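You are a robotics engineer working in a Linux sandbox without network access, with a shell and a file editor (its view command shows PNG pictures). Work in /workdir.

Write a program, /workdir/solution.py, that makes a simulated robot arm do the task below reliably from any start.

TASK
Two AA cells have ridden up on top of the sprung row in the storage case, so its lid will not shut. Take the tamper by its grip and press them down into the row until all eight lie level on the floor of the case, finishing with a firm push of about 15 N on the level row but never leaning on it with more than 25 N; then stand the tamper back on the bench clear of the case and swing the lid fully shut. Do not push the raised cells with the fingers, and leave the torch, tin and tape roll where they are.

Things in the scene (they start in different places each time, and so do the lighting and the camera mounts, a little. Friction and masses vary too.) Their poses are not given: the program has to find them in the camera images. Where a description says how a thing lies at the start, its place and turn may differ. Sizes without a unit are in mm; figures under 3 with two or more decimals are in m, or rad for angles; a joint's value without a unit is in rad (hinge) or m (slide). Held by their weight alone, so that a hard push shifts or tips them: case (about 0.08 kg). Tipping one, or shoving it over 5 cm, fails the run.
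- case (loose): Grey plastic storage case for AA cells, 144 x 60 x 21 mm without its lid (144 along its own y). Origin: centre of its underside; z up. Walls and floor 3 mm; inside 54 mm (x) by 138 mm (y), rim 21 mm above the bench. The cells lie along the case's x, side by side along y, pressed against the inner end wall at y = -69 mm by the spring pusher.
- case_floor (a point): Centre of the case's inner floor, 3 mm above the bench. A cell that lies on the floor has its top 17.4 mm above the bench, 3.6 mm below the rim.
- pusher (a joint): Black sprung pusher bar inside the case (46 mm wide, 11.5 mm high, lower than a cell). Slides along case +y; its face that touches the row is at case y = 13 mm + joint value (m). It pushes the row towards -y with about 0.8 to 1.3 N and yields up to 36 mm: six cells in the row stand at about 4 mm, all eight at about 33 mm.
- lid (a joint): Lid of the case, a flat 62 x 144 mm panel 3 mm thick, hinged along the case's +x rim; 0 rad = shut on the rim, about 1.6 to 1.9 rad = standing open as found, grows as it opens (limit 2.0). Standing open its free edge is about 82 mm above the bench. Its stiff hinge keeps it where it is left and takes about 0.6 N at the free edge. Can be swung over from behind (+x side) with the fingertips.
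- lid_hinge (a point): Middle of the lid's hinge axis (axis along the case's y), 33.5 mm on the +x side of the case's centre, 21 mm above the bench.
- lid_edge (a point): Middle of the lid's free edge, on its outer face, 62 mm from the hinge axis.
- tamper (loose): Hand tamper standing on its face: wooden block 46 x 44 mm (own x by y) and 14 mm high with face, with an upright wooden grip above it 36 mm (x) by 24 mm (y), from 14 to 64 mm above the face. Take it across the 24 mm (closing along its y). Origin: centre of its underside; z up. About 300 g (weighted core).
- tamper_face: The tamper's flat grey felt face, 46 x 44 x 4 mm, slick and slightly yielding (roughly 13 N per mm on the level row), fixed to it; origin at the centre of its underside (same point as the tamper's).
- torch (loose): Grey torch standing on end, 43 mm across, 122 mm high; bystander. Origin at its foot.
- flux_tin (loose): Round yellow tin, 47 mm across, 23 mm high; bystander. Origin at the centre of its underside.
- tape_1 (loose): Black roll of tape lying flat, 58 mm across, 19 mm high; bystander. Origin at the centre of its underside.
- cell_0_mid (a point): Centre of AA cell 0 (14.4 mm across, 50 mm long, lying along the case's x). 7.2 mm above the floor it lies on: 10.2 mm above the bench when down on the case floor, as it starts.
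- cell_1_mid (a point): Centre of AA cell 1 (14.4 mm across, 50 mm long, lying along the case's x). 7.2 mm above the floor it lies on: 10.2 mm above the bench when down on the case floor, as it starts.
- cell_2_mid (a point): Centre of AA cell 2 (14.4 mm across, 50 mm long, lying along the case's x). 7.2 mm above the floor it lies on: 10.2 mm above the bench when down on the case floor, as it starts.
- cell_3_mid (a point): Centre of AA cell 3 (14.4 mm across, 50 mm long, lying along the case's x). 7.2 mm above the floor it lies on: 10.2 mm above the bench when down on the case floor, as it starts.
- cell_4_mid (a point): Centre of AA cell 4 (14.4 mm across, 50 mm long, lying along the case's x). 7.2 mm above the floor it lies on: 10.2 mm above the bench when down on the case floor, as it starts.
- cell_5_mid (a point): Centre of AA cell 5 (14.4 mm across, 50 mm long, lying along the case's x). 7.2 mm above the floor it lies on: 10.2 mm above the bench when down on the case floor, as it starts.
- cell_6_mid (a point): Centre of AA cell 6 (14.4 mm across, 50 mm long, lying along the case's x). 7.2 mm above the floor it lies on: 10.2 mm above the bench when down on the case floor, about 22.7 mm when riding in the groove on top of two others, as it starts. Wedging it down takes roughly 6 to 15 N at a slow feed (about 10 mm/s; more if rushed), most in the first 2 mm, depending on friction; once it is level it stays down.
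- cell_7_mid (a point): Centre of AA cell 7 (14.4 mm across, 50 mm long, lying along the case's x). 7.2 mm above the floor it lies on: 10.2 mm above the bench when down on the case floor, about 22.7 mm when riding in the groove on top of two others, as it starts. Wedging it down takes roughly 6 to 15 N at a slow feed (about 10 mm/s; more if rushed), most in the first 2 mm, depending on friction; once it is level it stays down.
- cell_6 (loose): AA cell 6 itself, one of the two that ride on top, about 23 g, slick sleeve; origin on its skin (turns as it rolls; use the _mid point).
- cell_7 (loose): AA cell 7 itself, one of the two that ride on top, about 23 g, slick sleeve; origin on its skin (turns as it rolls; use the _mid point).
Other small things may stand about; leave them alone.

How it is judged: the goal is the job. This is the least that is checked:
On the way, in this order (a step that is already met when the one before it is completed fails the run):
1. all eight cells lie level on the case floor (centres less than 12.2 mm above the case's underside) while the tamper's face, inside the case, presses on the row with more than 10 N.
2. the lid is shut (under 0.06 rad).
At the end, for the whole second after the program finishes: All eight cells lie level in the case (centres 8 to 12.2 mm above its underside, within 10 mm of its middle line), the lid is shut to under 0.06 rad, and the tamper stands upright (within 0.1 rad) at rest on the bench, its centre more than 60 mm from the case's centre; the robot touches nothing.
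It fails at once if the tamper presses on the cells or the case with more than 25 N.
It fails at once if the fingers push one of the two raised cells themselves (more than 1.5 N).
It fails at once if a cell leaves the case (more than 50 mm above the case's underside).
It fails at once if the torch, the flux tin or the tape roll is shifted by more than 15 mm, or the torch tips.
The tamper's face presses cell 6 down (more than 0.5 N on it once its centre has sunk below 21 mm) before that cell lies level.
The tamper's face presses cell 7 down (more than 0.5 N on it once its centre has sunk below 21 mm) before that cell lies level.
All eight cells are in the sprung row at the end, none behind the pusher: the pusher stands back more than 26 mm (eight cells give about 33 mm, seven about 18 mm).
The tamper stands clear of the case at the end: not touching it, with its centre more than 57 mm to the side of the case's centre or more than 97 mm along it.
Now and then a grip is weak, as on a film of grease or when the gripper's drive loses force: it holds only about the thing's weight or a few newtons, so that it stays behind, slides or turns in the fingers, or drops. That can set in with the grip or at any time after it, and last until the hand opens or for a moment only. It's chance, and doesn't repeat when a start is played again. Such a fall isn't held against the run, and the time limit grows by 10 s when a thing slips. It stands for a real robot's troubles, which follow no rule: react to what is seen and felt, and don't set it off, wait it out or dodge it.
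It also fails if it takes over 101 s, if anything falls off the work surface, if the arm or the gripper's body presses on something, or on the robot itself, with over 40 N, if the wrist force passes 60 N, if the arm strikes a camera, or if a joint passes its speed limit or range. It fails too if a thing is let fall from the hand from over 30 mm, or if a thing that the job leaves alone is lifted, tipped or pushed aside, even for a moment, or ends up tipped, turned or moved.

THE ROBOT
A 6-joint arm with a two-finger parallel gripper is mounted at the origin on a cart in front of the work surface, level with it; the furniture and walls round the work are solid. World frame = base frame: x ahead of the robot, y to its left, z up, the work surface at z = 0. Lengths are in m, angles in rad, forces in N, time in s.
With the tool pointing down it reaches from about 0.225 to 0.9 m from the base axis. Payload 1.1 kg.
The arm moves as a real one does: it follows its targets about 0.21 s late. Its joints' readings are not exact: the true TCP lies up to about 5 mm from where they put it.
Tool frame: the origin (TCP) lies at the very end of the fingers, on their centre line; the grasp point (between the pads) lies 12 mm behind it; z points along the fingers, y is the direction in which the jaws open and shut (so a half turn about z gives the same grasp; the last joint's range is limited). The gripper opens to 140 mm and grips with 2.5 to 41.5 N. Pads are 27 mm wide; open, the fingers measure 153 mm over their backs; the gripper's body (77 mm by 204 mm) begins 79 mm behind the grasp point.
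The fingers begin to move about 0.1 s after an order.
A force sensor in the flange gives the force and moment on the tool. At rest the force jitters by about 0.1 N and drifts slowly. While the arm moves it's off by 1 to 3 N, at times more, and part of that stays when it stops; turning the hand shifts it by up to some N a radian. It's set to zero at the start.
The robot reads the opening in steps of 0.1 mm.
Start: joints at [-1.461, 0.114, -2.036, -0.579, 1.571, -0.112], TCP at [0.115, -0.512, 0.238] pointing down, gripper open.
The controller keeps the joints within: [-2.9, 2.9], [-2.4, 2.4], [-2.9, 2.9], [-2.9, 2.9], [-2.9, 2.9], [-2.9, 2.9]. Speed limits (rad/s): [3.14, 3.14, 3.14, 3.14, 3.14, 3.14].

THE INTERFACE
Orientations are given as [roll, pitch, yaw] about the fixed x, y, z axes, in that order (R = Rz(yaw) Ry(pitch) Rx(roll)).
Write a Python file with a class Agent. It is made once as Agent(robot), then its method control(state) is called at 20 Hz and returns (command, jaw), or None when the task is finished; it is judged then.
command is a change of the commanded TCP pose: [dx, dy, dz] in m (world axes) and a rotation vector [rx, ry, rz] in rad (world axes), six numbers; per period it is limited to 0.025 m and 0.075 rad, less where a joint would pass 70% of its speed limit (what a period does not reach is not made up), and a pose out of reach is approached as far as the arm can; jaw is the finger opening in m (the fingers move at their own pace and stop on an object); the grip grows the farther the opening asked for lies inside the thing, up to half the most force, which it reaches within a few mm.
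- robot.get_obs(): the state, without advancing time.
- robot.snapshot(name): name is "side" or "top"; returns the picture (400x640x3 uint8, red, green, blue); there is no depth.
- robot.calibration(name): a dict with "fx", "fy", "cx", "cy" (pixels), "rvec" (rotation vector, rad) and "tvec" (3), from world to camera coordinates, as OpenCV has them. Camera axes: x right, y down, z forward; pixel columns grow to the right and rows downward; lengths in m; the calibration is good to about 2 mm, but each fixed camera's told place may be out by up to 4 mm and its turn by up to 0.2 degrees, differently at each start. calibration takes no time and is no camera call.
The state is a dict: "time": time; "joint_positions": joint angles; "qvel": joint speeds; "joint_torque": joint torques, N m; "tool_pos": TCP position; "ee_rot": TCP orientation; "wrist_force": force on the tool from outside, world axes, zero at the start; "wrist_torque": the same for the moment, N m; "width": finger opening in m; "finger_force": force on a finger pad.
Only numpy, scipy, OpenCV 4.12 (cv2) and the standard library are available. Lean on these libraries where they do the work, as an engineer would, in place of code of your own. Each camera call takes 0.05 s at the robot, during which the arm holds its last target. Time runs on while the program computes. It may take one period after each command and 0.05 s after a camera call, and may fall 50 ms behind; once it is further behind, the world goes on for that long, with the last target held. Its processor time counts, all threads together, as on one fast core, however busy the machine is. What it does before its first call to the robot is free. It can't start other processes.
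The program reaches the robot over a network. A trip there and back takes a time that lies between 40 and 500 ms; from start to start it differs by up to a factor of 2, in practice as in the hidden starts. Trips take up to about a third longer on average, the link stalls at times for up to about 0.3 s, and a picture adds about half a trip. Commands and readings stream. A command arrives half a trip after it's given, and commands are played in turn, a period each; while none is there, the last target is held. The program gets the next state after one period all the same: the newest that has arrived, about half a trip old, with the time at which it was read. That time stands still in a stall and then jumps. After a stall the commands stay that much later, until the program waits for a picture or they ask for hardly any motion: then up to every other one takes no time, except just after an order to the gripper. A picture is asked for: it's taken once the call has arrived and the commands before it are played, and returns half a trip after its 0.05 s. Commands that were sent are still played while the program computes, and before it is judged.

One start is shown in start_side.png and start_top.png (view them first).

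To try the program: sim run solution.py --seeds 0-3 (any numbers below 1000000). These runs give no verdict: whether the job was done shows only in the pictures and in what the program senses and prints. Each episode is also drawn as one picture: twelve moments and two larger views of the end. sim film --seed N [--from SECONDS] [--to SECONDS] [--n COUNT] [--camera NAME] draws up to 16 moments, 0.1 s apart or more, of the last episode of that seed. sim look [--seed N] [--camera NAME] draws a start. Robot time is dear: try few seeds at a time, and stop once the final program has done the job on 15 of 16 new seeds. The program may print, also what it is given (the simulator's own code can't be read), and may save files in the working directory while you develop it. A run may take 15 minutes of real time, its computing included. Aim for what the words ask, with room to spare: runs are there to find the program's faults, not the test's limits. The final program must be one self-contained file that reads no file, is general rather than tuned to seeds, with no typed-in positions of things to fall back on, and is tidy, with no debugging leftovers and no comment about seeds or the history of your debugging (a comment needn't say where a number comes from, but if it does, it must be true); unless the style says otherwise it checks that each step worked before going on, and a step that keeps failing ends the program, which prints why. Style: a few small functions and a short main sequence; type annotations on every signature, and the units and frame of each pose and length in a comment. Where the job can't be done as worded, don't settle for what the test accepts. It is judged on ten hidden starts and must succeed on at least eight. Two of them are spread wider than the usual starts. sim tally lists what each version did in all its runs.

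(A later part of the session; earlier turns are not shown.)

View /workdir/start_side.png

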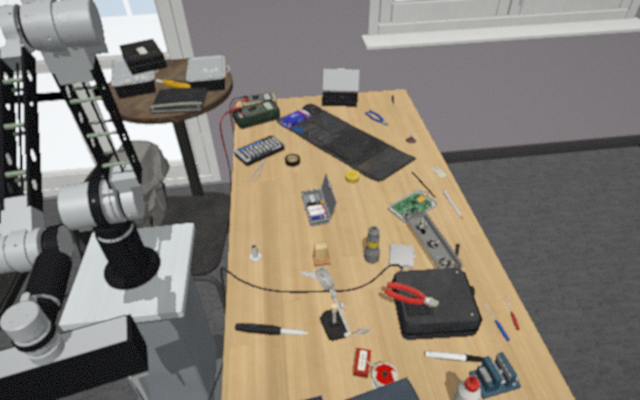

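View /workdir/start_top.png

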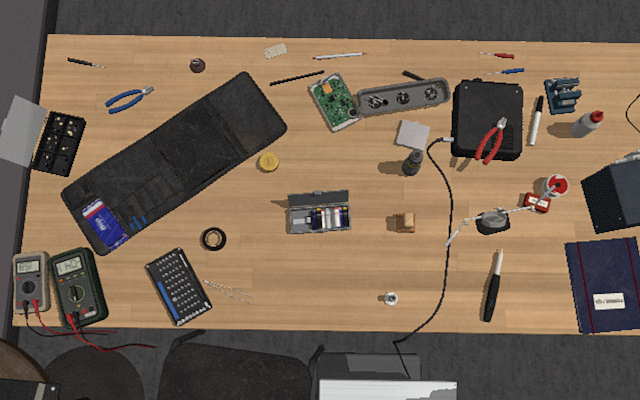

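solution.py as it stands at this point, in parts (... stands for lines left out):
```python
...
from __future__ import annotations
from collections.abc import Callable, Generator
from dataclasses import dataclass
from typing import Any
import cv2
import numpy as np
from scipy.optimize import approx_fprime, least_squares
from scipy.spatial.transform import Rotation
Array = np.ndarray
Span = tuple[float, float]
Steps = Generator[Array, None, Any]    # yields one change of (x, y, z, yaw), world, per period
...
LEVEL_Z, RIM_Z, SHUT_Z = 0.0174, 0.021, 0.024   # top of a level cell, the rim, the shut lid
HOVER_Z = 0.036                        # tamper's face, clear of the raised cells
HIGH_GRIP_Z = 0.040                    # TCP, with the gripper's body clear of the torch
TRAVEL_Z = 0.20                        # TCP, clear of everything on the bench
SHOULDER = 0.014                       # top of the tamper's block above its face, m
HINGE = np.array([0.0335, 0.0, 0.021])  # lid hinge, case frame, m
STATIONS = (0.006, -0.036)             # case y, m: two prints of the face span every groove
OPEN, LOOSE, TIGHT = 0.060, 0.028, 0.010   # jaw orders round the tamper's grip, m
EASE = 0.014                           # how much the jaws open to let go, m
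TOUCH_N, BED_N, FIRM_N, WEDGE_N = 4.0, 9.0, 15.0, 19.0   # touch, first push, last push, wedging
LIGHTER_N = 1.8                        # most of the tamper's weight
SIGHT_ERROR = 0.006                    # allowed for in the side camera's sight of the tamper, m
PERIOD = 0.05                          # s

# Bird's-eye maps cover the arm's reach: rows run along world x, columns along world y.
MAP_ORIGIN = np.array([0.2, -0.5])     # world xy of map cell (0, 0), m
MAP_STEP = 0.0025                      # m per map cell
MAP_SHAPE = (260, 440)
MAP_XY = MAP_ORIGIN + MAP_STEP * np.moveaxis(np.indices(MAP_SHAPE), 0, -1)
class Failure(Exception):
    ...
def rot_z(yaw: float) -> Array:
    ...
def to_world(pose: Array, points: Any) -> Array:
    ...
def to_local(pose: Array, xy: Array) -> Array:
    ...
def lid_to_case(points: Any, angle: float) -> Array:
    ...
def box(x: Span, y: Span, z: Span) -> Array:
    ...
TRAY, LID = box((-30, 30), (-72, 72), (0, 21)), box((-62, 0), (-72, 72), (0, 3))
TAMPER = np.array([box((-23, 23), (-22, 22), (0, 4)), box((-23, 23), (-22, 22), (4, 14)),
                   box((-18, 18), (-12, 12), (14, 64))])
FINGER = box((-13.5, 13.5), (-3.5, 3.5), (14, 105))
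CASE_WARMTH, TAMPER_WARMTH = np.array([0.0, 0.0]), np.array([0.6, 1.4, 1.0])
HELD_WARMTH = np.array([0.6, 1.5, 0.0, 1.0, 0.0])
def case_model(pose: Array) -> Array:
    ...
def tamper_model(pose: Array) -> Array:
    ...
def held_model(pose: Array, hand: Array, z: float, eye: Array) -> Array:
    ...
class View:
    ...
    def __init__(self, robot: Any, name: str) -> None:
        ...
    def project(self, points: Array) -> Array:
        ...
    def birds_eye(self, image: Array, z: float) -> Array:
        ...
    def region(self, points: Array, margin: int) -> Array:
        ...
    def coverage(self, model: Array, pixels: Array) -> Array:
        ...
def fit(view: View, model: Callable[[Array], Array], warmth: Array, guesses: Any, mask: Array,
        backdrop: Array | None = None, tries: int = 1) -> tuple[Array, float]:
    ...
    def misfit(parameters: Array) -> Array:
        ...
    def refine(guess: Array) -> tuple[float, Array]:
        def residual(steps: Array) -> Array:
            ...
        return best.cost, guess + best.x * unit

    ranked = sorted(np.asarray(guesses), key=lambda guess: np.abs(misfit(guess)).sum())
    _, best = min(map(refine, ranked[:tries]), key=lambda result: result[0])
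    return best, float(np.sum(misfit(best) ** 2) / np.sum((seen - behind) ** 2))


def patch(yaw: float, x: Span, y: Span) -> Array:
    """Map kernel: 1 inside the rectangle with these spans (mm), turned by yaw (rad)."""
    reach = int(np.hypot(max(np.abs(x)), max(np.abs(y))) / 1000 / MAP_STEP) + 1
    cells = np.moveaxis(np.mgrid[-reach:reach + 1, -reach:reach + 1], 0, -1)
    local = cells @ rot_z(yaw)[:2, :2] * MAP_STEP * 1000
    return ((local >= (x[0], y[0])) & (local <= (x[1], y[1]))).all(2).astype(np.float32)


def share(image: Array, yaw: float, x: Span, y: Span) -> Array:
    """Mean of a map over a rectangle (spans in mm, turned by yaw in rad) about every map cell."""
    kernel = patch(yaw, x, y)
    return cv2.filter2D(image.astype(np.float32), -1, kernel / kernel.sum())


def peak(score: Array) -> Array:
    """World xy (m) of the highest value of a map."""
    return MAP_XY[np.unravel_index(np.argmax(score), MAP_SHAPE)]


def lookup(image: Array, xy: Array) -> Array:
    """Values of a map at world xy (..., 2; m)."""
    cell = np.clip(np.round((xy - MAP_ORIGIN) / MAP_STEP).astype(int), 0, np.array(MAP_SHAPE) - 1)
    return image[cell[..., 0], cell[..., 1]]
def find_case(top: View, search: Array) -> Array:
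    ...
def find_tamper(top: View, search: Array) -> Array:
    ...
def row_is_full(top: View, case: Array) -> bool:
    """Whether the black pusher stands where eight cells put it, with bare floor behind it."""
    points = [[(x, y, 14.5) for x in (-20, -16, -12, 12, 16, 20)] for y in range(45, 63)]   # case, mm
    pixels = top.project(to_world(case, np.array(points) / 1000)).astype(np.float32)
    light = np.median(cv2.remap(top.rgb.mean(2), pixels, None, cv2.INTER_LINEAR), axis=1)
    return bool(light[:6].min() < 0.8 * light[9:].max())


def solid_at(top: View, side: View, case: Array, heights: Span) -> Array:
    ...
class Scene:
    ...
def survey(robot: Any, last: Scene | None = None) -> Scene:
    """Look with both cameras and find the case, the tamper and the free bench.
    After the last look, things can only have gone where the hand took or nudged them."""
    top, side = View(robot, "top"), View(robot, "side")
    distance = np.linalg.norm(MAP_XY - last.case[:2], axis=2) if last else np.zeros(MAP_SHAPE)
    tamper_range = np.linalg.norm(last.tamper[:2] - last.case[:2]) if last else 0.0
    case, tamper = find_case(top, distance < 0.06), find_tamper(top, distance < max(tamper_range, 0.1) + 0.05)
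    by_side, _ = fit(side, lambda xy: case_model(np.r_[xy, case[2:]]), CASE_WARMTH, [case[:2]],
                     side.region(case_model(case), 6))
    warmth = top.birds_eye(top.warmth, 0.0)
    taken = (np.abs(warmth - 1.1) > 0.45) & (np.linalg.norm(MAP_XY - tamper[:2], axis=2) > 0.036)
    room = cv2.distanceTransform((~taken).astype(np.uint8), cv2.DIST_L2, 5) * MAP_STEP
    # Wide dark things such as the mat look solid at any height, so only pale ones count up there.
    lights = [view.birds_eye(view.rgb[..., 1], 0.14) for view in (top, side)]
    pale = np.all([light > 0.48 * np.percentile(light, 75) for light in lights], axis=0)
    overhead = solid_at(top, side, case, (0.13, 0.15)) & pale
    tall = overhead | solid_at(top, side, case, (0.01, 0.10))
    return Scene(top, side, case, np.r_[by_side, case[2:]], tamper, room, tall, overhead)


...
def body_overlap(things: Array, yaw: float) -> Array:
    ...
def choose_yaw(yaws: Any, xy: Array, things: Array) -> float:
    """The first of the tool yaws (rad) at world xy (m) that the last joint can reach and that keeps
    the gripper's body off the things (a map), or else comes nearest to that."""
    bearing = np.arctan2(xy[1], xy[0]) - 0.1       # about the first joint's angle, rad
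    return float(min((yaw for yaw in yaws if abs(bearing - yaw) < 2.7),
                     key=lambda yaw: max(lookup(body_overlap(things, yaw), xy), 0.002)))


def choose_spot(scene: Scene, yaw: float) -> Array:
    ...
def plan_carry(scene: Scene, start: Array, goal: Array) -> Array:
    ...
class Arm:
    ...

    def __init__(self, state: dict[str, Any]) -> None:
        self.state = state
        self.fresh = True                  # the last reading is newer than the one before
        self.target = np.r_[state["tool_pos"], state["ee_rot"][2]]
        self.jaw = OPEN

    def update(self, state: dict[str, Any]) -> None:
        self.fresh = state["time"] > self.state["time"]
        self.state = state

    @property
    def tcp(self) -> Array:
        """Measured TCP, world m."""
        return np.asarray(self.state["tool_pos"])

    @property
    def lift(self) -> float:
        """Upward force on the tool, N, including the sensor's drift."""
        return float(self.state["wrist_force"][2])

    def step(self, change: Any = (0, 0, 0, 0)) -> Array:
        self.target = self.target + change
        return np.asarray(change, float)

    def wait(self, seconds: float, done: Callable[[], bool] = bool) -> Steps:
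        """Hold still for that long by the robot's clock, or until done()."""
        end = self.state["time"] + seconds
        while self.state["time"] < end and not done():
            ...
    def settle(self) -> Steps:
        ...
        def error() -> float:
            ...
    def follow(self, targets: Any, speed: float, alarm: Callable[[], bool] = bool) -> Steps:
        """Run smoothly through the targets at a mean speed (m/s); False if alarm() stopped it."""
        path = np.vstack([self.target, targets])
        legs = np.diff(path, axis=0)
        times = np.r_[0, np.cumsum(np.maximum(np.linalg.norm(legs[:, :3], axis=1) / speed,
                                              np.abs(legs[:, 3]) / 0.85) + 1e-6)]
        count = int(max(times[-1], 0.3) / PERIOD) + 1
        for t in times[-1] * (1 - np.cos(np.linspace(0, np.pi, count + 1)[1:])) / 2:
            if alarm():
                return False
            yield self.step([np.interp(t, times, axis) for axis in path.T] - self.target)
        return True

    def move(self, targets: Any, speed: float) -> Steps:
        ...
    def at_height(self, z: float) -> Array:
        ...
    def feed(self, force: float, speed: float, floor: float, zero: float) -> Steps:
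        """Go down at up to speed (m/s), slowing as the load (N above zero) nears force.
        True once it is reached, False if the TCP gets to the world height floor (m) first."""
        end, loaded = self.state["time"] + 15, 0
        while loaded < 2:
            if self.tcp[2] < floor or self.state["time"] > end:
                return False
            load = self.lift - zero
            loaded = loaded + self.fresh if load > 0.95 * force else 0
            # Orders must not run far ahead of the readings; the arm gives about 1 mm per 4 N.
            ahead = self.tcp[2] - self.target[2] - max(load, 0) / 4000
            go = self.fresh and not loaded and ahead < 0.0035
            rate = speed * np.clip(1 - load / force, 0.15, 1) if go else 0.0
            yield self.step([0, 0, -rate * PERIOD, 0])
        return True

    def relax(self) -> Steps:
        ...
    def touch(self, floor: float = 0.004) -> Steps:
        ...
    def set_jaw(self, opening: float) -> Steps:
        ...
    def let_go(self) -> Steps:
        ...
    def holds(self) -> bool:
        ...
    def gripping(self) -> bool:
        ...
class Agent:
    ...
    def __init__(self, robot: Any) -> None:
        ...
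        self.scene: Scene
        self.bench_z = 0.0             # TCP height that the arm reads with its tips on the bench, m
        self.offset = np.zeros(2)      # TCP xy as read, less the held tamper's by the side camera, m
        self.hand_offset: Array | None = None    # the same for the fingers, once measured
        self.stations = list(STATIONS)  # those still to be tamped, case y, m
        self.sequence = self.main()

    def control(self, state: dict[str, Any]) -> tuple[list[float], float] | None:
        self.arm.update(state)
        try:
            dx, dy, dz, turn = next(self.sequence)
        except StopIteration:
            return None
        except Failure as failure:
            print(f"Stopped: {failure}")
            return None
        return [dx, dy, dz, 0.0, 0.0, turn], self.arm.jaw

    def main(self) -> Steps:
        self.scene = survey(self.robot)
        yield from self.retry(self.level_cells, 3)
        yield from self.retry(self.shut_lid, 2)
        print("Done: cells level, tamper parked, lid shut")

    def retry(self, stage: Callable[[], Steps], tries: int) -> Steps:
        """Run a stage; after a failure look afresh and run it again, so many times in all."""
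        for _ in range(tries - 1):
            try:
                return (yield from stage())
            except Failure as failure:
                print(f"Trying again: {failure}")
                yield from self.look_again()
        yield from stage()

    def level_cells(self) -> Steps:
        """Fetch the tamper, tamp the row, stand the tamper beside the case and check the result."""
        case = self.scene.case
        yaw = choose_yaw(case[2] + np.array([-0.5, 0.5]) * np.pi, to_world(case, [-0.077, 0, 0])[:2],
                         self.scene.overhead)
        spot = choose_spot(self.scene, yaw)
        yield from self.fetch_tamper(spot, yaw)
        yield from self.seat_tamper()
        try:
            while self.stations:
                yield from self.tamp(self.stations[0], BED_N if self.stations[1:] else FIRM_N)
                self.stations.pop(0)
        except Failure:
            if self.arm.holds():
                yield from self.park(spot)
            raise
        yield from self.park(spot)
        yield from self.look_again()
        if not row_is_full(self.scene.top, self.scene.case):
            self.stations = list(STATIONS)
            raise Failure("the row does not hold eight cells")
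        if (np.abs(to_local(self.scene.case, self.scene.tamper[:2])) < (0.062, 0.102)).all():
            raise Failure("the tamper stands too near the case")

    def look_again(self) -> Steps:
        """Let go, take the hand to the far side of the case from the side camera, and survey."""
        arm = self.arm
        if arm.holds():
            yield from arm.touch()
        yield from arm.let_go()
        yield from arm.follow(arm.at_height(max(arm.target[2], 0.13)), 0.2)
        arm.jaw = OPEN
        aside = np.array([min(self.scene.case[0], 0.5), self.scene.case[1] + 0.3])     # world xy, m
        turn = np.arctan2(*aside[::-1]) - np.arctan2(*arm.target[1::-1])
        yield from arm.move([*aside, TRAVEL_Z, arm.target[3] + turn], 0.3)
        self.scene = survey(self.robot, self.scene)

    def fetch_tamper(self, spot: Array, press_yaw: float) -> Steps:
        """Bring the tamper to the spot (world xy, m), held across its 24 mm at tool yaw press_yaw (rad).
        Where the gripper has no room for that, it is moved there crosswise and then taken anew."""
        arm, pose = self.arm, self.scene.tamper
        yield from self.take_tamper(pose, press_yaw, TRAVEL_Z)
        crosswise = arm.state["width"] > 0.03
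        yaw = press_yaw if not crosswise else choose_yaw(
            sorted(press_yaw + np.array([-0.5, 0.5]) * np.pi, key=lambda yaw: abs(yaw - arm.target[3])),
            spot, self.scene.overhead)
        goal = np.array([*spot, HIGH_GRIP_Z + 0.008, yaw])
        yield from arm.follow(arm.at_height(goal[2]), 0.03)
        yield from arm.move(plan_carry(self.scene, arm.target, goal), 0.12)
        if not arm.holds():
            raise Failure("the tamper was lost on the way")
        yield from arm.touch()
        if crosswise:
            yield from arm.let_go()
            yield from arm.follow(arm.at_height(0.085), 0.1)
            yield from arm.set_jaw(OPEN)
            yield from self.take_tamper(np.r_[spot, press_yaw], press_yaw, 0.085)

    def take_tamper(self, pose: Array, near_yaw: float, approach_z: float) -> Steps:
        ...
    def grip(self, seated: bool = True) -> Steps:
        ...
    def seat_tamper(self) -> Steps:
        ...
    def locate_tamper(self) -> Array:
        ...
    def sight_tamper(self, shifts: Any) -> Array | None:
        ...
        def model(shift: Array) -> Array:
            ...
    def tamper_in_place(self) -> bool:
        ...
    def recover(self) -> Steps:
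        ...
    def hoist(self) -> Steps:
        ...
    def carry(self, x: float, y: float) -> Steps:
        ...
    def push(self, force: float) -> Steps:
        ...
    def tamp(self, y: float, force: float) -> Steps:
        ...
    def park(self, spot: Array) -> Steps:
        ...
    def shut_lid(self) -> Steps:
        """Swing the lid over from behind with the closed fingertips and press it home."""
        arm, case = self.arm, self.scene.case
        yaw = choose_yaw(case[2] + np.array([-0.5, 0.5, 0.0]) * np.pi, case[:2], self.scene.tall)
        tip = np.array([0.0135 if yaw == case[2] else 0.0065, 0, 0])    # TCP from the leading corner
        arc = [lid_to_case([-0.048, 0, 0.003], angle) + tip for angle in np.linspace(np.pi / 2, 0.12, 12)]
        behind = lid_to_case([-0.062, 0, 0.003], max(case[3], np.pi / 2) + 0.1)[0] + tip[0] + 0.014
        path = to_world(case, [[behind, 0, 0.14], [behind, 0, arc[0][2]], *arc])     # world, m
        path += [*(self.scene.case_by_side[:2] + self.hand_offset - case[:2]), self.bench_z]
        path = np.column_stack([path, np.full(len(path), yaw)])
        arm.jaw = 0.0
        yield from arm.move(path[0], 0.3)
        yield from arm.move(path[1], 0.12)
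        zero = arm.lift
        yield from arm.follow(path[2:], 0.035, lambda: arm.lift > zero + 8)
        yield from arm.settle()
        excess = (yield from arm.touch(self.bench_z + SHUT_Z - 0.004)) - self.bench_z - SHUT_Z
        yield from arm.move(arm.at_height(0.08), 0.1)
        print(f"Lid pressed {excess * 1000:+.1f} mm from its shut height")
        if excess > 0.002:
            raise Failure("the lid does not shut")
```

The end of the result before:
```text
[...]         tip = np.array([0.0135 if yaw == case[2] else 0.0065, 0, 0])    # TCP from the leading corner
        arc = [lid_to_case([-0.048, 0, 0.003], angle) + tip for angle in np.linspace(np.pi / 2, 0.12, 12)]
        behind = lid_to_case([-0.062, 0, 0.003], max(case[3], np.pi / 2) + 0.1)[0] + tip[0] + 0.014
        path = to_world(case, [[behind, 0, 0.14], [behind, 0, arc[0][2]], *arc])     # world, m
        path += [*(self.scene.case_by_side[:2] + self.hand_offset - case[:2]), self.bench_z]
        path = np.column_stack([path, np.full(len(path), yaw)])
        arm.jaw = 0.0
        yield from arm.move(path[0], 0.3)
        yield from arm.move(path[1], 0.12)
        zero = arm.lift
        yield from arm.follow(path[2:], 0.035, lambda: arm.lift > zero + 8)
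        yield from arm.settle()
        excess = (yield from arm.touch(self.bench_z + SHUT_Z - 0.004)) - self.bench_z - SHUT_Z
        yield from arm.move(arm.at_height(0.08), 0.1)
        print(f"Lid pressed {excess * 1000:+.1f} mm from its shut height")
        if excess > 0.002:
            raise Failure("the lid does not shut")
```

```bash
cd /workdir; python - <<'E'
s=open('solution.py').read()
def rep(a,b,n=1):
    global s
    assert s.count(a)==n,(a,s.count(a))
    s=s.replace(a,b)
def between(a,b,new):
    global s
    i=s.index(a);j=s.index(b,i) if b else len(s)
    s=s[:i]+new+s[j:]
between("        times = np.r_[0, np.cumsum(np.maximum(","        count =",'''        wrist = legs[:, 3] - np.diff(np.arctan2(path[:, 1], path[:, 0]))     # the last joint's turn, rad
        turns = np.maximum(np.abs(legs[:, 3]), np.abs(wrist))
        times = np.r_[0, np.cumsum(np.maximum(np.linalg.norm(legs[:, :3], axis=1) / speed, turns / TURN_RATE) + 1e-6)]
''')
rep("PERIOD = 0.05 ","TURN_RATE = 0.85                       # mean rate of turning the hand, rad/s\nPERIOD = 0.05 ")
rep("ahead < 0.0035","ahead < 0.0032")
rep("< 0.8 * light[9:]","< 0.85 * light[9:]")
rep("    tall = overhead | solid_at","    tall = solid_at")
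rep('''    def update(self, state: dict[str, Any]) -> None:
''','''    def update(self, state: dict[str, Any]) -> None:
        """Take in the newest readings."""
''')
rep('''    def step(self, change: Any = (0, 0, 0, 0)) -> Array:
''','''    def step(self, change: Any = (0, 0, 0, 0)) -> Array:
        """Book one period's change of the target (world x, y, z in m, yaw in rad) and return it."""
''')
rep('''-> tuple[list[float], float] | None:
''','''-> tuple[list[float], float] | None:
        """The next change of the TCP pose (world; m, rad) and jaw opening (m), or None at the end."""
''')
between("    def main(self)","    def level_cells",'''    def main(self) -> Steps:
        """The whole job."""
        self.scene = survey(self.robot)
        for tries_left in (2, 1, 0):
            try:
                yield from self.level_cells()
                break
            except Failure as failure:
                if not tries_left:
                    raise
                print(f"Trying again: {failure}")
                yield from self.look_again()
        if not ((yield from self.shut_lid()) or (yield from self.shut_lid())):
            raise Failure("the lid does not shut")
        print("Done: cells level, tamper parked, lid shut")

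''')
rep('''        aside = np.array([min(self.scene.case[0], 0.5), self.scene.case[1] + 0.3])     # world xy, m
''','''        aside = self.scene.case[:2] + (-0.03, 0.3)                   # world xy, m
        aside[0] = min(aside[0], np.sqrt(max(0.74 ** 2 - aside[1] ** 2, 0.3 ** 2)))     # within reach
''')
rep('''closed fingertips and press it home."""''','''closed fingertips and press it home.
        True if it stops at the height of the shut lid."""''')
between("        yield from arm.move(arm.at_height(0.08), 0.1)","",'''        yield from arm.move(arm.at_height(0.11), 0.12)
        print(f"Lid pressed {excess * 1000:+.1f} mm from its shut height")
        return excess < 0.002
''')
rep('''        yaw = press_yaw if not crosswise else choose_yaw(
            sorted(press_yaw + np.array([-0.5, 0.5]) * np.pi, key=lambda yaw: abs(yaw - arm.target[3])),
            spot, self.scene.overhead)
''','''        yaws = press_yaw + np.array([-0.5, 0.5] if crosswise else [0.0]) * np.pi
        yaw = choose_yaw(sorted(yaws, key=lambda yaw: abs(yaw - arm.target[3])), spot, self.scene.overhead)
''')
rep('''    return float(min((yaw for yaw in yaws if abs(bearing - yaw) < 2.7),
                     key=lambda yaw: max(lookup(body_overlap(things, yaw), xy), 0.002)))''','''    beyond = [max(abs(bearing - yaw) - 2.7, 0.0) for yaw in yaws]
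    reachable = [yaw for yaw, excess in zip(yaws, beyond) if excess == min(beyond)]
    return float(min(reachable, key=lambda yaw: max(lookup(body_overlap(things, yaw), xy), 0.002)))''')
between("    def patch(" if 0 else "def patch(","def peak(",'''def share(image: Array, yaw: float, x: Span, y: Span) -> Array:
    """Mean of a map over a rectangle (spans in mm, turned by yaw in rad) about every map cell."""
    reach = int(np.hypot(max(np.abs(x)), max(np.abs(y))) / 1000 / MAP_STEP) + 1
    cells = np.moveaxis(np.mgrid[-reach:reach + 1, -reach:reach + 1], 0, -1)
    local = cells @ rot_z(yaw)[:2, :2] * MAP_STEP * 1000
    kernel = ((local >= (x[0], y[0])) & (local <= (x[1], y[1]))).all(2).astype(np.float32)
    return cv2.filter2D(image.astype(np.float32), -1, kernel / kernel.sum())


''')
open('solution.py','w').write(s)
E
sed -n '1,/^# -* the arm/p' solution.py; awk 'length>115' solution.py; wc -l solution.py; python off.py 0 50 | grep -o '[0-9]* cross.*'
```

```text
"""Tamp two raised AA cells into their case, stand the tamper aside and shut the lid.

The top camera finds the case and the tamper. The tamper is carried low to a free spot beside
the case and gripped there with the fingertips on its block, so that it cannot slide up while
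pressing. The side camera then sees tamper and case together, which cancels the errors of the
cameras and of the arm. The whole row is tamped under force control, and the height at which
the tamper stops tells whether the cells are level.

Lengths are in m, angles in rad and forces in N unless marked otherwise. A "pose" is
(x, y, yaw) in the world frame; the case's pose has the lid angle as a fourth number.
"""
from __future__ import annotations

from collections.abc import Callable, Generator
from dataclasses import dataclass
from typing import Any

import cv2
import numpy as np
from scipy.optimize import approx_fprime, least_squares
from scipy.spatial.transform import Rotation

Array = np.ndarray
Span = tuple[float, float]
Steps = Generator[Array, None, Any]    # yields one change of (x, y, z, yaw), world, per period

# Heights above the bench, m.
LEVEL_Z, RIM_Z, SHUT_Z = 0.0174, 0.021, 0.024   # top of a level cell, the rim, the shut lid
HOVER_Z = 0.036                        # tamper's face, clear of the raised cells
HIGH_GRIP_Z = 0.040                    # TCP, with the gripper's body clear of the torch
TRAVEL_Z = 0.20                        # TCP, clear of everything on the bench
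SHOULDER = 0.014                       # top of the tamper's block above its face, m
HINGE = np.array([0.0335, 0.0, 0.021])  # lid hinge, case frame, m
STATIONS = (0.006, -0.036)             # case y, m: two prints of the face span every groove
OPEN, LOOSE, TIGHT = 0.060, 0.028, 0.010   # jaw orders round the tamper's grip, m
EASE = 0.014                           # how much the jaws open to let go, m
TOUCH_N, BED_N, FIRM_N, WEDGE_N = 4.0, 9.0, 15.0, 19.0   # touch, first push, last push, wedging
LIGHTER_N = 1.8                        # most of the tamper's weight
SIGHT_ERROR = 0.006                    # allowed for in the side camera's sight of the tamper, m
TURN_RATE = 0.85                       # mean rate of turning the hand, rad/s
PERIOD = 0.05                          # s

# Bird's-eye maps cover the arm's reach: rows run along world x, columns along world y.
MAP_ORIGIN = np.array([0.2, -0.5])     # world xy of map cell (0, 0), m
MAP_STEP = 0.0025                      # m per map cell
MAP_SHAPE = (260, 440)
MAP_XY = MAP_ORIGIN + MAP_STEP * np.moveaxis(np.indices(MAP_SHAPE), 0, -1)


class Failure(Exception):
    """A step did not work; the message says why."""


# ---------------------------------------------------------------- shapes

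def rot_z(yaw: float) -> Array:
    """3x3 matrix of a turn by yaw (rad) about z."""
    return Rotation.from_rotvec([0, 0, yaw]).as_matrix()


def to_world(pose: Array, points: Any) -> Array:
    """Points (..., 3; m) in the frame of a pose -> world frame."""
    return np.asarray(points) @ rot_z(pose[2]).T + [pose[0], pose[1], 0.0]


def to_local(pose: Array, xy: Array) -> Array:
    """World xy (..., 2; m) -> xy in the frame of a pose."""
    return (xy - pose[:2]) @ rot_z(pose[2])[:2, :2]


def lid_to_case(points: Any, angle: float) -> Array:
    """Points (m) given from the hinge with the lid shut -> case frame, lid open by angle (rad)."""
    return np.asarray(points) @ Rotation.from_rotvec([0, angle, 0]).as_matrix().T + HINGE


def box(x: Span, y: Span, z: Span) -> Array:
    """The six outward-wound faces (6x4x3, m) of a box given by its spans in mm."""
    corners = np.array([[a, b, c] for a in x for b in y for c in z]) / 1000
    return corners[[[0, 1, 3, 2], [4, 6, 7, 5], [0, 4, 5, 1],
                    [2, 3, 7, 6], [0, 2, 6, 4], [1, 5, 7, 3]]]


# A model is a stack of boxes, back to front, with the warmth (see View) expected of each.
TRAY, LID = box((-30, 30), (-72, 72), (0, 21)), box((-62, 0), (-72, 72), (0, 3))
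TAMPER = np.array([box((-23, 23), (-22, 22), (0, 4)), box((-23, 23), (-22, 22), (4, 14)),
                   box((-18, 18), (-12, 12), (14, 64))])
FINGER = box((-13.5, 13.5), (-3.5, 3.5), (14, 105))
CASE_WARMTH, TAMPER_WARMTH = np.array([0.0, 0.0]), np.array([0.6, 1.4, 1.0])
HELD_WARMTH = np.array([0.6, 1.5, 0.0, 1.0, 0.0])


def case_model(pose: Array) -> Array:
    """Tray and lid (world, m) at the case's pose."""
    return to_world(pose, [TRAY, lid_to_case(LID, pose[3])])


def tamper_model(pose: Array) -> Array:
    """Felt, block and grip (world, m) of the tamper standing at a pose."""
    return to_world(pose, TAMPER)


def held_model(pose: Array, hand: Array, z: float, eye: Array) -> Array:
    """Tamper at a pose with its face at height z (m), and the fingers about world xy hand (m),
    as seen from eye (world, m)."""
    along = np.array([to_local(pose, hand)[0], 0, 0])
    near = np.array([0, 0.0155 * np.sign(to_local(pose, eye[:2])[1]), 0])
    parts = [TAMPER[0], TAMPER[1], FINGER + along - near, TAMPER[2], FINGER + along + near]
    return to_world(pose, parts) + [0, 0, z]


# ---------------------------------------------------------------- vision

class View:
    """One picture with its camera, and colour cues that shadows do not change."""

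    def __init__(self, robot: Any, name: str) -> None:
        self.rgb = robot.snapshot(name).astype(np.float32)
        c = robot.calibration(name)
        turn = cv2.Rodrigues(np.asarray(c["rvec"], float))[0]
        lens = np.array([[c["fx"], 0, c["cx"]], [0, c["fy"], c["cy"]], [0, 0, 1]])
        self.matrix = lens @ np.column_stack([turn, c["tvec"]])   # world m -> pixels
        self.eye = -turn.T @ c["tvec"]                            # camera's place, world m
        self.blur = {"top": 0.9, "side": 1.3}[name]               # sigma of an edge, pixels
        log = np.log(cv2.GaussianBlur(self.rgb, (0, 0), 0.7) + 4)
        warmth, redness = log[..., 0] - log[..., 2], log[..., 0] - log[..., 1]
        wood = self.birds_eye(warmth, 0.0) > 0.3
        self.warmth = warmth / np.median(self.birds_eye(warmth, 0.0)[wood])     # grey 0, bench 1
        self.redness = redness - np.median(self.birds_eye(redness, 0.0)[wood])  # bench 0

    def project(self, points: Array) -> Array:
        """World points (..., 3; m) -> pixels (..., 2; column, row)."""
        p = points @ self.matrix[:, :3].T + self.matrix[:, 3]
        return p[..., :2] / p[..., 2:]

    def birds_eye(self, image: Array, z: float) -> Array:
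        """The image resampled on the map grid, in the plane at world height z (m)."""
        grid = np.array([[0, MAP_STEP, MAP_ORIGIN[0]], [MAP_STEP, 0, MAP_ORIGIN[1]],
                         [0, 0, z], [0, 0, 1]])
        return cv2.warpPerspective(image, self.matrix @ grid, MAP_SHAPE[::-1],
                                   flags=cv2.INTER_LINEAR | cv2.WARP_INVERSE_MAP)

    def region(self, points: Array, margin: int) -> Array:
        """Mask of the pixels within margin (pixels) of the outline of world points (m)."""
        hull = cv2.convexHull(self.project(points).reshape(-1, 2).round().astype(np.int32))
        mask = cv2.fillConvexPoly(np.zeros(self.warmth.shape, np.uint8), hull, 1)
        return cv2.dilate(mask, np.ones((2 * margin + 1,) * 2, np.uint8)) > 0

    def coverage(self, model: Array, pixels: Array) -> Array:
        """Share of each pixel (3xN, homogeneous) in which each box of the model is seen."""
        quads = self.project(model)
        edges = np.roll(quads, -1, axis=2) - quads
        facing = edges[..., 0, 0] * edges[..., 1, 1] < edges[..., 0, 1] * edges[..., 1, 0]
        inward = edges[..., ::-1] * [1, -1] / np.linalg.norm(edges, axis=3, keepdims=True)
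        lines = np.concatenate([inward, -(inward * quads).sum(3, keepdims=True)], axis=3)[facing]
        inside = 0.5 + 0.5 * np.tanh((lines * 0.85 / self.blur).astype(np.float32) @ pixels)
        faces = np.maximum(inside[:, :2] + inside[:, 2:] - 1, 0).prod(1)
        cover = np.minimum(np.eye(len(model))[:, facing.nonzero()[0]] @ faces, 1)
        for i in range(1, len(model)):
            cover[:i] *= 1 - cover[i]
        return cover.T


def fit(view: View, model: Callable[[Array], Array], warmth: Array, guesses: Any, mask: Array,
        backdrop: Array | None = None, tries: int = 1) -> tuple[Array, float]:
    """Match model(world x m, y m, then any angles in rad) to the masked pixels, refining the best
    guesses. Returns the parameters and the share of the backdrop's misfit that is left."""
    rows, columns = mask.nonzero()
    pixels = np.array([columns, rows, np.ones_like(rows)], np.float32)
    seen = np.clip(view.warmth[mask], 0, 1.7)
    behind = np.ones(len(seen)) if backdrop is None else np.clip(backdrop[mask], 0, 1.05)
    unit = np.array([0.002, 0.002, 0.03, 0.05])[:len(guesses[0])]

    def misfit(parameters: Array) -> Array:
        cover = view.coverage(model(parameters), pixels)
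        cover = np.column_stack([cover, behind * (1 - cover.sum(1))])
        error = seen - cover @ np.append(warmth, 1)
        # The lighting shifts each part's warmth a little.
        return error - cover @ np.linalg.solve(cover.T @ cover + 8 * np.eye(len(warmth) + 1), cover.T @ error)

    def refine(guess: Array) -> tuple[float, Array]:
        def residual(steps: Array) -> Array:
            return misfit(guess + steps * unit)
        best = least_squares(residual, 0 * unit, lambda steps: approx_fprime(steps, residual, 0.05),
                             loss="soft_l1", f_scale=0.1, ftol=1e-4, xtol=1e-2, max_nfev=15)
        return best.cost, guess + best.x * unit

    ranked = sorted(np.asarray(guesses), key=lambda guess: np.abs(misfit(guess)).sum())
    _, best = min(map(refine, ranked[:tries]), key=lambda result: result[0])
    return best, float(np.sum(misfit(best) ** 2) / np.sum((seen - behind) ** 2))


def share(image: Array, yaw: float, x: Span, y: Span) -> Array:
    """Mean of a map over a rectangle (spans in mm, turned by yaw in rad) about every map cell."""
    reach = int(np.hypot(max(np.abs(x)), max(np.abs(y))) / 1000 / MAP_STEP) + 1
    cells = np.moveaxis(np.mgrid[-reach:reach + 1, -reach:reach + 1], 0, -1)
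    local = cells @ rot_z(yaw)[:2, :2] * MAP_STEP * 1000
    kernel = ((local >= (x[0], y[0])) & (local <= (x[1], y[1]))).all(2).astype(np.float32)
    return cv2.filter2D(image.astype(np.float32), -1, kernel / kernel.sum())


def peak(score: Array) -> Array:
    """World xy (m) of the highest value of a map."""
    return MAP_XY[np.unravel_index(np.argmax(score), MAP_SHAPE)]


def lookup(image: Array, xy: Array) -> Array:
    """Values of a map at world xy (..., 2; m)."""
    cell = np.clip(np.round((xy - MAP_ORIGIN) / MAP_STEP).astype(int), 0, np.array(MAP_SHAPE) - 1)
    return image[cell[..., 0], cell[..., 1]]


def find_case(top: View, search: Array) -> Array:
    """Pose of the open case: a grey oblong with bench round it, and at one end the stripes of the
    cells with their red and gold caps. search is a map of where it may be."""
    warmth = top.birds_eye(top.warmth, RIM_Z)
    light = top.birds_eye(np.log(top.rgb[..., 1] + 20), RIM_Z)
    stripes = np.minimum(np.abs(light - cv2.GaussianBlur(light, (0, 0), 3)) * 5, 1)
    grey, caps, row = warmth < 0.62, warmth > 1.25, ((-25, 27), (-69, 17))
    yaws = np.radians(np.arange(-75, 76, 7.5))
    scores = np.array([3.2 * (share(grey, yaw, (-32, 45), (-74, 74)) - share(grey, yaw, (-46, 45), (-88, 88)))
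                       + 0.5 * share(stripes, yaw, *row) + np.minimum(20 * share(caps, yaw, *row), 0.3)
                       for yaw in yaws])
    xy = peak(np.where(search, scores.max(0), -np.inf))
    guess = np.array([*xy, yaws[lookup(scores.argmax(0), xy)], 1.75])
    pose, left = fit(top, case_model, CASE_WARMTH, [guess], top.region(case_model(guess), 6))
    if left > 0.5:
        raise Failure("no open case in the top picture")
    return pose


def find_tamper(top: View, search: Array) -> Array:
    """Pose of the standing tamper: a square that is a little redder than the bench.
    search is a map of where it may be."""
    warmth, redness = (top.birds_eye(cue, SHOULDER) for cue in (top.warmth, top.redness))
    bench = cv2.medianBlur(np.clip(warmth * 100, 100, 255).astype(np.uint8), 31) / 100
    block = np.clip((warmth - bench - 0.05) * 6, 0, 1) * (redness > 0.03) * (redness < 0.35)
    foreign = np.abs(warmth - 1.25) > 0.6
    score = share(block - foreign, 0, (-25, 25), (-25, 25)) - share(block, 0, (-45, 45), (-45, 45))
    xy = peak(np.where(search, score, -np.inf))
    guesses = [(*(xy + (dx, dy)), yaw) for dx in (0, 0.006, 0.012) for dy in (-0.003, 0.003)
               for yaw in np.arange(12) * np.pi / 12]
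    mask = top.region(tamper_model(np.array([*xy, 0.0])), 6) & (top.warmth > 0.75)
    pose, left = fit(top, tamper_model, TAMPER_WARMTH, guesses, mask, tries=6)
    if left > 0.6:
        raise Failure("no standing tamper in the top picture")
    return pose


def row_is_full(top: View, case: Array) -> bool:
    """Whether the black pusher stands where eight cells put it, with bare floor behind it."""
    points = [[(x, y, 14.5) for x in (-20, -16, -12, 12, 16, 20)] for y in range(45, 63)]   # case, mm
    pixels = top.project(to_world(case, np.array(points) / 1000)).astype(np.float32)
    light = np.median(cv2.remap(top.rgb.mean(2), pixels, None, cv2.INTER_LINEAR), axis=1)
    return bool(light[:6].min() < 0.85 * light[9:].max())


def solid_at(top: View, side: View, case: Array, heights: Span) -> Array:
    """Map of the things, other than the case, that both views show at both world heights (m)."""
    grey = np.all([view.birds_eye(view.warmth, z) < 0.65 for view in (top, side) for z in heights], axis=0)
    _, labels, stats, _ = cv2.connectedComponentsWithStats(grey.astype(np.uint8))
    area = stats[labels, cv2.CC_STAT_AREA] * MAP_STEP ** 2     # wide patches are only flat and dark
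    beside_case = (np.abs(to_local(case, MAP_XY)) > (0.06, 0.078 + heights[0] / 6)).any(2)
    return grey & (area > 0.012 ** 2) & (area < 0.06 ** 2) & beside_case


@dataclass
class Scene:
    """What one look from both cameras shows, with the hand out of the way."""
    top: View
    side: View
    case: Array         # pose by the top camera
    case_by_side: Array  # pose by the side camera
    tamper: Array       # pose by the top camera
    room: Array         # map: distance to the nearest thing other than the tamper, m
    tall: Array         # map: what the gripper's body could hit with the fingertips low down
    overhead: Array     # map: what it could hit even at the high grip


def survey(robot: Any, last: Scene | None = None) -> Scene:
    """Look with both cameras and find the case, the tamper and the free bench.
    After the last look, things can only have gone where the hand took or nudged them."""
    top, side = View(robot, "top"), View(robot, "side")
    distance = np.linalg.norm(MAP_XY - last.case[:2], axis=2) if last else np.zeros(MAP_SHAPE)
    tamper_range = np.linalg.norm(last.tamper[:2] - last.case[:2]) if last else 0.0
    case, tamper = find_case(top, distance < 0.06), find_tamper(top, distance < max(tamper_range, 0.1) + 0.05)
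    by_side, _ = fit(side, lambda xy: case_model(np.r_[xy, case[2:]]), CASE_WARMTH, [case[:2]],
                     side.region(case_model(case), 6))
    warmth = top.birds_eye(top.warmth, 0.0)
    taken = (np.abs(warmth - 1.1) > 0.45) & (np.linalg.norm(MAP_XY - tamper[:2], axis=2) > 0.036)
    room = cv2.distanceTransform((~taken).astype(np.uint8), cv2.DIST_L2, 5) * MAP_STEP
    # Wide dark things such as the mat look solid at any height, so only pale ones count up there.
    lights = [view.birds_eye(view.rgb[..., 1], 0.14) for view in (top, side)]
    pale = np.all([light > 0.48 * np.percentile(light, 75) for light in lights], axis=0)
    overhead = solid_at(top, side, case, (0.13, 0.15)) & pale
    tall = solid_at(top, side, case, (0.01, 0.10))
    return Scene(top, side, case, np.r_[by_side, case[2:]], tamper, room, tall, overhead)


# ---------------------------------------------------------------- planning

def body_overlap(things: Array, yaw: float) -> Array:
    """Map: share of the gripper's outline, with the tool at yaw (rad), that lies over these things."""
    return share(things, yaw, (-75, 38), (-115, 115))


def choose_yaw(yaws: Any, xy: Array, things: Array) -> float:
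    """The first of the tool yaws (rad) at world xy (m) that the last joint can reach and that keeps
    the gripper's body off the things (a map), or else comes nearest to that."""
    bearing = np.arctan2(xy[1], xy[0]) - 0.1       # about the first joint's angle, rad
    beyond = [max(abs(bearing - yaw) - 2.7, 0.0) for yaw in yaws]
    reachable = [yaw for yaw, excess in zip(yaws, beyond) if excess == min(beyond)]
    return float(min(reachable, key=lambda yaw: max(lookup(body_overlap(things, yaw), xy), 0.002)))


def choose_spot(scene: Scene, yaw: float) -> Array:
    """World xy (m) of free bench beside the row, away from the lid and seen by the side camera."""
    local = to_local(scene.case, MAP_XY)
    allowed = (local[..., 0] < -0.077) | ((local[..., 0] < -0.015) & (np.abs(local[..., 1]) > 0.116))
    hidden = share(scene.side.birds_eye(scene.side.warmth, 0.007) < 0.6, yaw, (-25, 25), (-25, 25))
    cost = (np.linalg.norm(local - (0, STATIONS[0]), axis=2) + 6 * np.maximum(0.042 - scene.room, 0)
            + 0.1 * np.linalg.norm(MAP_XY - scene.tamper[:2], axis=2) + 0.2 * hidden + 20 * body_overlap(scene.tall, yaw))
    return peak(np.where(allowed & (np.linalg.norm(MAP_XY, axis=2) > 0.28), -cost, -np.inf))


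def plan_carry(scene: Scene, start: Array, goal: Array) -> Array:
    """Targets (world x, y, z in m, yaw in rad) of a short path with one corner that keeps the tamper
    clear of things. The hand only turns once it is away from what stands round the start."""
    vias = MAP_XY[::6, ::6].reshape(-1, 2)
    along = np.linspace(0, 1, 30)[:, None, None]
    cost = np.zeros(len(vias))
    for end in (start[:2], goal[:2]):
        squeeze = np.maximum(0.052 - lookup(scene.room, end + along * (vias - end)), 0)
        length = np.linalg.norm(vias - end, axis=1)
        cost += length * (1 + np.mean((squeeze / 0.006) ** 2, axis=0)) + 0.1 * length ** 2
    corners = np.array([start[:2], vias[np.argmin(cost)], goal[:2]])
    run = np.r_[0, np.cumsum(np.linalg.norm(np.diff(corners, axis=0), axis=1))]    # m along the path
    away = min(0.09, run[2] / 2)
    return np.array([[*(np.interp(s, run, axis) for axis in corners.T), goal[2],
                      np.interp(s, [away, run[2]], [start[3], goal[3]])] for s in sorted([away, *run[1:]])])


# ---------------------------------------------------------------- the arm
            + 0.1 * np.linalg.norm(MAP_XY - scene.tamper[:2], axis=2) + 0.2 * hidden + 20 * body_overlap(scene.tall, yaw))
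        times = np.r_[0, np.cumsum(np.maximum(np.linalg.norm(legs[:, :3], axis=1) / speed, turns / TURN_RATE) + 1e-6)]
726 solution.py
2 cross 0.08 yaw -1.9 lid 0.0 [-77.   9.] 0.67
29 cross -0.84 yaw -1.76 lid 0.0 [-77.  -1.] 0.66
49 cross 0.87 yaw -1.48 lid 0.0 [-77.  -0.] 0.65
```

```bash
cd /workdir; python - <<'E'
s=open('solution.py').read()
s=s.replace("axis=2) + 0.2 * hidden + 20 * body_overlap(scene.tall, yaw))","axis=2)\n            + 0.2 * hidden + 20 * body_overlap(scene.tall, yaw))")
s=s.replace("        times = np.r_[0, np.cumsum(np.maximum(np.linalg.norm(legs[:, :3], axis=1) / speed, turns / TURN_RATE) + 1e-6)]","        durations = np.maximum(np.linalg.norm(legs[:, :3], axis=1) / speed, turns / TURN_RATE)\n        times = np.r_[0, np.cumsum(durations + 1e-6)]")
open('solution.py','w').write(s)
E
sim run solution.py --seeds 1000-1007
```

```text
seed 1000: ran (74.42 s, 1.2 s of it while the program computed)
  peaks (forces smoothed over 0.04 s; joint_speed as a share of its limit): {'wrist_N': 12.83, 'joint_speed': 0.4}
  printed:
    Pushed with 10.0 N, -0.6 mm from the level row
    Pushed with 15.6 N, -0.7 mm from the level row
    Lid pressed -0.6 mm from its shut height
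    Done: cells level, tamper parked, lid shut
seed 1001: ran (62.7 s, 1.16 s of it while the program computed)
  peaks (forces smoothed over 0.04 s; joint_speed as a share of its limit): {'wrist_N': 15.9, 'joint_speed': 0.44}
  printed:
    Pushed with 10.2 N, -0.6 mm from the level row
    Pushed with 15.2 N, -0.8 mm from the level row
    Lid pressed -0.6 mm from its shut height
    Done: cells level, tamper parked, lid shut
seed 1002: ran (63.94 s, 1.15 s of it while the program computed)
  peaks (forces smoothed over 0.04 s; joint_speed as a share of its limit): {'wrist_N': 11.9, 'joint_speed': 0.39}
  printed:
    Pushed with 9.6 N, -0.6 mm from the level row
    Pushed with 14.5 N, -0.6 mm from the level row
    Lid pressed -0.5 mm from its shut height
    Done: cells level, tamper parked, lid shut
seed 1003: ran (97.77 s, 1.82 s of it while the program computed)
  peaks (forces smoothed over 0.04 s; joint_speed as a share of its limit): {'wrist_N': 41.53, 'joint_speed': 0.44}
  printed:
    The tamper is slipping; gripping it again
    Trying again: no firm hold of the tamper
    Trying again: something is in the way of the hand
    The tamper is slipping; gripping it again
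    The tamper is slipping; gripping it again
    The tamper is slipping; gripping it again
    Stopped: the side camera does not see the tamper in the hand
seed 1004: ran (62.48 s, 1.23 s of it while the program computed)
  peaks (forces smoothed over 0.04 s; joint_speed as a share of its limit): {'wrist_N': 13.91, 'joint_speed': 0.42}
  printed:
    Pushed with 10.5 N, -0.6 mm from the level row
    Pushed with 14.1 N, -0.7 mm from the level row
    Lid pressed -0.5 mm from its shut height
    Done: cells level, tamper parked, lid shut
seed 1005: ran (76.53 s, 1.23 s of it while the program computed)
  peaks (forces smoothed over 0.04 s; joint_speed as a share of its limit): {'wrist_N': 12.38, 'joint_speed': 0.44}
  printed:
    The tamper is slipping; gripping it again
    Pushed with 10.7 N, -0.6 mm from the level row
    Pushed with 14.6 N, -0.6 mm from the level row
    Lid pressed -0.6 mm from its shut height
    Done: cells level, tamper parked, lid shut
seed 1006: ran (62.56 s, 1.18 s of it while the program computed)
  peaks (forces smoothed over 0.04 s; joint_speed as a share of its limit): {'wrist_N': 13.23, 'joint_speed': 0.46}
  printed:
    Pushed with 9.9 N, -0.6 mm from the level row
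    Pushed with 15.0 N, -0.7 mm from the level row
    Lid pressed -0.6 mm from its shut height
    Done: cells level, tamper parked, lid shut
seed 1007: ran (61.74 s, 1.17 s of it while the program computed)
  peaks (forces smoothed over 0.04 s; joint_speed as a share of its limit): {'wrist_N': 12.05, 'joint_speed': 0.39}
  printed:
    Pushed with 9.6 N, -0.6 mm from the level row
    Pushed with 14.8 N, -0.7 mm from the level row
    Lid pressed -0.5 mm from its shut height
    Done: cells level, tamper parked, lid shut
seed 1000 drawn, picture: /workdir/pics/film_76_1000.png
seed 1001 drawn, picture: /workdir/pics/film_76_1001.png
seed 1002 drawn, picture: /workdir/pics/film_76_1002.png
seed 1003 drawn, picture: /workdir/pics/film_76_1003.png
seed 1004 drawn, picture: /workdir/pics/film_76_1004.png
seed 1005 drawn, picture: /workdir/pics/film_76_1005.png
seed 1006 drawn, picture: /workdir/pics/film_76_1006.png
seed 1007 drawn, picture: /workdir/pics/film_76_1007.png
8 run
```

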